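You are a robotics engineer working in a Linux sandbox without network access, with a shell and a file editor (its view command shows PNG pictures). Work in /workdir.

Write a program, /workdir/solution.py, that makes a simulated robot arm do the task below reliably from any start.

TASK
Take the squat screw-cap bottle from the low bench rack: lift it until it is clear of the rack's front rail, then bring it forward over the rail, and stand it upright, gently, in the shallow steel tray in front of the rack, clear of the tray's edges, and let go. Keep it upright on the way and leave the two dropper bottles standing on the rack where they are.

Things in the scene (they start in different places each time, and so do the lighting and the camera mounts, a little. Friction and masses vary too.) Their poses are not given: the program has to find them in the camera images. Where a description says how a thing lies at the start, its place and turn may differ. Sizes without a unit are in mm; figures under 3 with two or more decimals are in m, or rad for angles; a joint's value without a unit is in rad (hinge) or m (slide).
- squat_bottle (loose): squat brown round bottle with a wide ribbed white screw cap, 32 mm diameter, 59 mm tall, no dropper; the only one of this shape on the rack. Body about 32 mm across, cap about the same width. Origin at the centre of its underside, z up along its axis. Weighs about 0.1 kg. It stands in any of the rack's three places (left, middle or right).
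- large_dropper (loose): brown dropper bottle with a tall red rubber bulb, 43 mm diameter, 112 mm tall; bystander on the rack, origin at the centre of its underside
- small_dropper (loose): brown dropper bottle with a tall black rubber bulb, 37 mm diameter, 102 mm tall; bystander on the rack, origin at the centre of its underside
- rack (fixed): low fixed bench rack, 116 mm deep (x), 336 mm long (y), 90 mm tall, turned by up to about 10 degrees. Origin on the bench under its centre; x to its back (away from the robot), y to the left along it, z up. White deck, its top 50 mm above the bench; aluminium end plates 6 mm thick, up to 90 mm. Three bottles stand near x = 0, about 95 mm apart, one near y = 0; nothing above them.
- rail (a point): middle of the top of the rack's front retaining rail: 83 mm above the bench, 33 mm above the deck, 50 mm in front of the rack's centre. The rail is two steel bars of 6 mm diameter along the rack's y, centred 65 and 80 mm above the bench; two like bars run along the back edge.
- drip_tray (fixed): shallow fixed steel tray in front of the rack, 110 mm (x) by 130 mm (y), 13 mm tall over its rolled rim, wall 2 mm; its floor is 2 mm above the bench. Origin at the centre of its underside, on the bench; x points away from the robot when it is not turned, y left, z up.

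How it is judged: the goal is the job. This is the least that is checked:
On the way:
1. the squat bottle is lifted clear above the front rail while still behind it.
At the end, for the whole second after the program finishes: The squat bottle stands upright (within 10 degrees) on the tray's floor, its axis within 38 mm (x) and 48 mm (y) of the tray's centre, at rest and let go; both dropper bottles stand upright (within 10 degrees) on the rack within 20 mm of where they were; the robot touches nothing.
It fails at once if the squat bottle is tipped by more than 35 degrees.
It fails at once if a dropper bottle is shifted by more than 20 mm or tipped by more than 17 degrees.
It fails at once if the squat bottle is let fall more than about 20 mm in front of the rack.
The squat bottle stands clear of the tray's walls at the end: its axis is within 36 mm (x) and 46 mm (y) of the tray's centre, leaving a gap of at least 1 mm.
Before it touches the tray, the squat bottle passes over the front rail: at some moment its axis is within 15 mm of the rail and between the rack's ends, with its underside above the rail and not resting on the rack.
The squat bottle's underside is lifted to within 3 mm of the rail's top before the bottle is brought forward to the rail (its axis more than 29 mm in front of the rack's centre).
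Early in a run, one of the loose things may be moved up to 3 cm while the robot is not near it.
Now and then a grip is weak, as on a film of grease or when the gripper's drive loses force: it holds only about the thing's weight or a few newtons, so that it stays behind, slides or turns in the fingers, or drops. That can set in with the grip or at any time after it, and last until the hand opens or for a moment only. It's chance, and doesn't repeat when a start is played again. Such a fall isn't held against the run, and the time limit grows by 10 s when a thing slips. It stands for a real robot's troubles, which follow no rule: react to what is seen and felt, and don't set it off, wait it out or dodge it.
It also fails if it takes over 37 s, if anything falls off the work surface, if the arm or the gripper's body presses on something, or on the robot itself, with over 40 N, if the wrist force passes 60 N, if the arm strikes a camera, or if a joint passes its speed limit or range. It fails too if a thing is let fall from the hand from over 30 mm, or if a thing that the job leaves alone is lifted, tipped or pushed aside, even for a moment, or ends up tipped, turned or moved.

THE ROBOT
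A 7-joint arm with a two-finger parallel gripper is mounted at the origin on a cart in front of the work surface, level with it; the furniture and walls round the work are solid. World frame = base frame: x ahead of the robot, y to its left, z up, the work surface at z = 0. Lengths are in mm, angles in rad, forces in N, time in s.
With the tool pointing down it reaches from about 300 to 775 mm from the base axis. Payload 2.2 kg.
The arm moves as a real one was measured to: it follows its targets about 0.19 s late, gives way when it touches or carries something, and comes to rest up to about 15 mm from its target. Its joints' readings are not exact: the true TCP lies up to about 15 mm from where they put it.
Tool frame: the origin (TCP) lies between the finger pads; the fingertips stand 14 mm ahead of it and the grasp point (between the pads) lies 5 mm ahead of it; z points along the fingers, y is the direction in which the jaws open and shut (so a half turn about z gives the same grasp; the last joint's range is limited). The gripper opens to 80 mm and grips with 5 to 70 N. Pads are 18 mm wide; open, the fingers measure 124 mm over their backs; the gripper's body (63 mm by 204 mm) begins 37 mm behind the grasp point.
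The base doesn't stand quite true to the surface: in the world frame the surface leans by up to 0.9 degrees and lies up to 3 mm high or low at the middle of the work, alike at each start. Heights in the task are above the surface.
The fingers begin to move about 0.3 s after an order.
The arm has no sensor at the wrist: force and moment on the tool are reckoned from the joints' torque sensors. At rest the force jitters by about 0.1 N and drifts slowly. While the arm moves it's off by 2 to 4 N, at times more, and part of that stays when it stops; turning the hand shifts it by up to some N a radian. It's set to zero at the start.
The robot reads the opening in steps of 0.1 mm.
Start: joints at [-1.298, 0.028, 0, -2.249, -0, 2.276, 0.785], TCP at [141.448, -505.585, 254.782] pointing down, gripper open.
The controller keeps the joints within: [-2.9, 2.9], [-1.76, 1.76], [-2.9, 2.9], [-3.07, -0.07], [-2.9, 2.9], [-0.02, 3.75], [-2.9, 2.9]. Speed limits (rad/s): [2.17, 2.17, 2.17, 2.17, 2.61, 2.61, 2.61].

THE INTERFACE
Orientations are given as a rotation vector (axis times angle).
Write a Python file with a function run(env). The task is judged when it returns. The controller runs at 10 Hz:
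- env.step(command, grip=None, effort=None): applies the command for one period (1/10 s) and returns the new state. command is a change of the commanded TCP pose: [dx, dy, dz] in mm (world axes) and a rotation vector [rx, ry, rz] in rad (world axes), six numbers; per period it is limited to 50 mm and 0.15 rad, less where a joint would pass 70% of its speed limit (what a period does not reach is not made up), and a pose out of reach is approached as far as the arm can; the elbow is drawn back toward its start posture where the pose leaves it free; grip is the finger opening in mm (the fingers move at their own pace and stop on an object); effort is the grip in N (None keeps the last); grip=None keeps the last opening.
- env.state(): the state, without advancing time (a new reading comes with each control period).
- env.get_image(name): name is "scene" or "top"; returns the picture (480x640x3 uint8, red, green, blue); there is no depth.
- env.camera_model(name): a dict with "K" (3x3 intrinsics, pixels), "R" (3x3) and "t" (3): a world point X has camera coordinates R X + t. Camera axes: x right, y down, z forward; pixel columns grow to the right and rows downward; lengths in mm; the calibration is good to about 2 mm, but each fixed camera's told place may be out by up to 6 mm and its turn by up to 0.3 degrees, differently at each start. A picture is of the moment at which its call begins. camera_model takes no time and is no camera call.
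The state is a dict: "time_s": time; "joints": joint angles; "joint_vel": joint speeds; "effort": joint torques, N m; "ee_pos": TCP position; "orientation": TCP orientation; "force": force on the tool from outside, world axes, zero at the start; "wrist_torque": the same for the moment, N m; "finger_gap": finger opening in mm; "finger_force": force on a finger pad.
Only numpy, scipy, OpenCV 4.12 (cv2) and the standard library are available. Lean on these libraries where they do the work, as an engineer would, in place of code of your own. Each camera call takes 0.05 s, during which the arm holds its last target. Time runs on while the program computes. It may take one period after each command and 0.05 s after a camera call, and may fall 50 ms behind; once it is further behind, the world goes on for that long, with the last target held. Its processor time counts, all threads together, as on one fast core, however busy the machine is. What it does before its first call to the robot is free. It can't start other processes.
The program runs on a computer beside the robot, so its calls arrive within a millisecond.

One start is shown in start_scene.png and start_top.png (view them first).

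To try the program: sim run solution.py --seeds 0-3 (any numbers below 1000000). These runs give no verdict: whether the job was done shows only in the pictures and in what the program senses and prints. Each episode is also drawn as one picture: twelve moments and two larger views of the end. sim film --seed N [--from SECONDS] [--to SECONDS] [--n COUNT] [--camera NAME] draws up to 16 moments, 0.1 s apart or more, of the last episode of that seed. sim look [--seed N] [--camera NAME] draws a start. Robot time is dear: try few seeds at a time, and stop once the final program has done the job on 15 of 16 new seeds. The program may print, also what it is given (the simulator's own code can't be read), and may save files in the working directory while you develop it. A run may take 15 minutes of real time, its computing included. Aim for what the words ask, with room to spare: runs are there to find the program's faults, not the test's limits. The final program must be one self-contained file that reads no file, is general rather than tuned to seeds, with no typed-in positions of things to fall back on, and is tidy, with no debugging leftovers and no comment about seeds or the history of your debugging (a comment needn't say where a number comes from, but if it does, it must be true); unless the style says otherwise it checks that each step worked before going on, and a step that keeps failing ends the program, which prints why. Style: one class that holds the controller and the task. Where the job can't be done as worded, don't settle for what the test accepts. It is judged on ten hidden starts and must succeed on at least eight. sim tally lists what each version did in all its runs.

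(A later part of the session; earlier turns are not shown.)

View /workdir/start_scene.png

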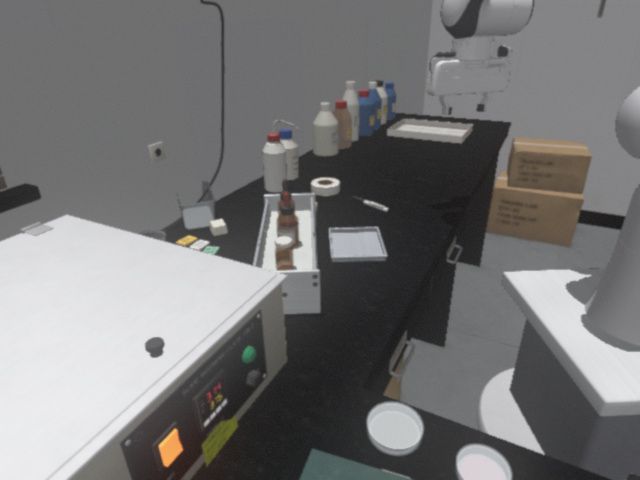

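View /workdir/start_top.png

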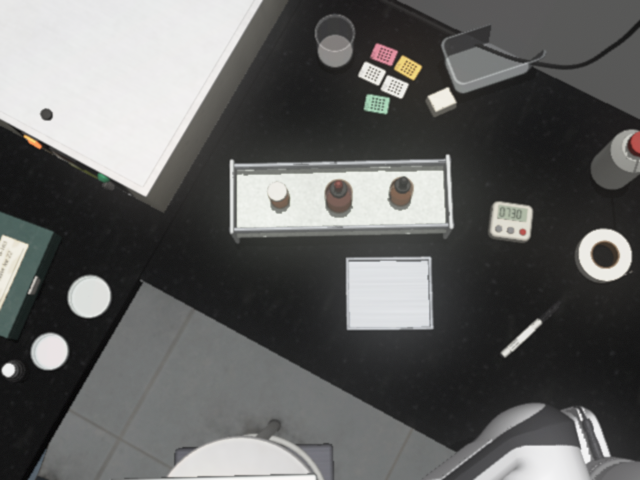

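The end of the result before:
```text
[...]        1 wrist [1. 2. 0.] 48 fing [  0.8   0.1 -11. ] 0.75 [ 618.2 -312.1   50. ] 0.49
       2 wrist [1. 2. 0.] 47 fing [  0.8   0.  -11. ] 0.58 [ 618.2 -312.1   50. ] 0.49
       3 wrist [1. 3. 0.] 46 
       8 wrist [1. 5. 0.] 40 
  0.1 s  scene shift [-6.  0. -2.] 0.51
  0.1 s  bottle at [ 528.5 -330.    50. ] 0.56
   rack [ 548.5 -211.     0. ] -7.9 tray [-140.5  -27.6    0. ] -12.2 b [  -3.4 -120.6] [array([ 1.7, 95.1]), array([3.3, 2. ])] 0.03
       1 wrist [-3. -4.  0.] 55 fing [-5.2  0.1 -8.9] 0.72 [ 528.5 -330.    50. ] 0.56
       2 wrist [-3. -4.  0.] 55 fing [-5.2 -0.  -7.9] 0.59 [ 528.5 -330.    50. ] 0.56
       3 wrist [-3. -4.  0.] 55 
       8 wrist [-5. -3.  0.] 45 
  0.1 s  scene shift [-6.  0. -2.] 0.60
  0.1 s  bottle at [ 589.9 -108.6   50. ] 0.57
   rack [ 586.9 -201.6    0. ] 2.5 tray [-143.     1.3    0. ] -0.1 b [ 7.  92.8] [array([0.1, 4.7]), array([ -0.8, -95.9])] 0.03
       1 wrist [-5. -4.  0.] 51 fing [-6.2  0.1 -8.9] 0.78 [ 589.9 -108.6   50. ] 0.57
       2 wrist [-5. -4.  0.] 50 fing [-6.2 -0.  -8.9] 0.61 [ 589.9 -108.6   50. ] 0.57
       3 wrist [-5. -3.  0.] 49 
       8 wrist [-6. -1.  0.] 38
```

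View /workdir/a.png

View /workdir/b.png

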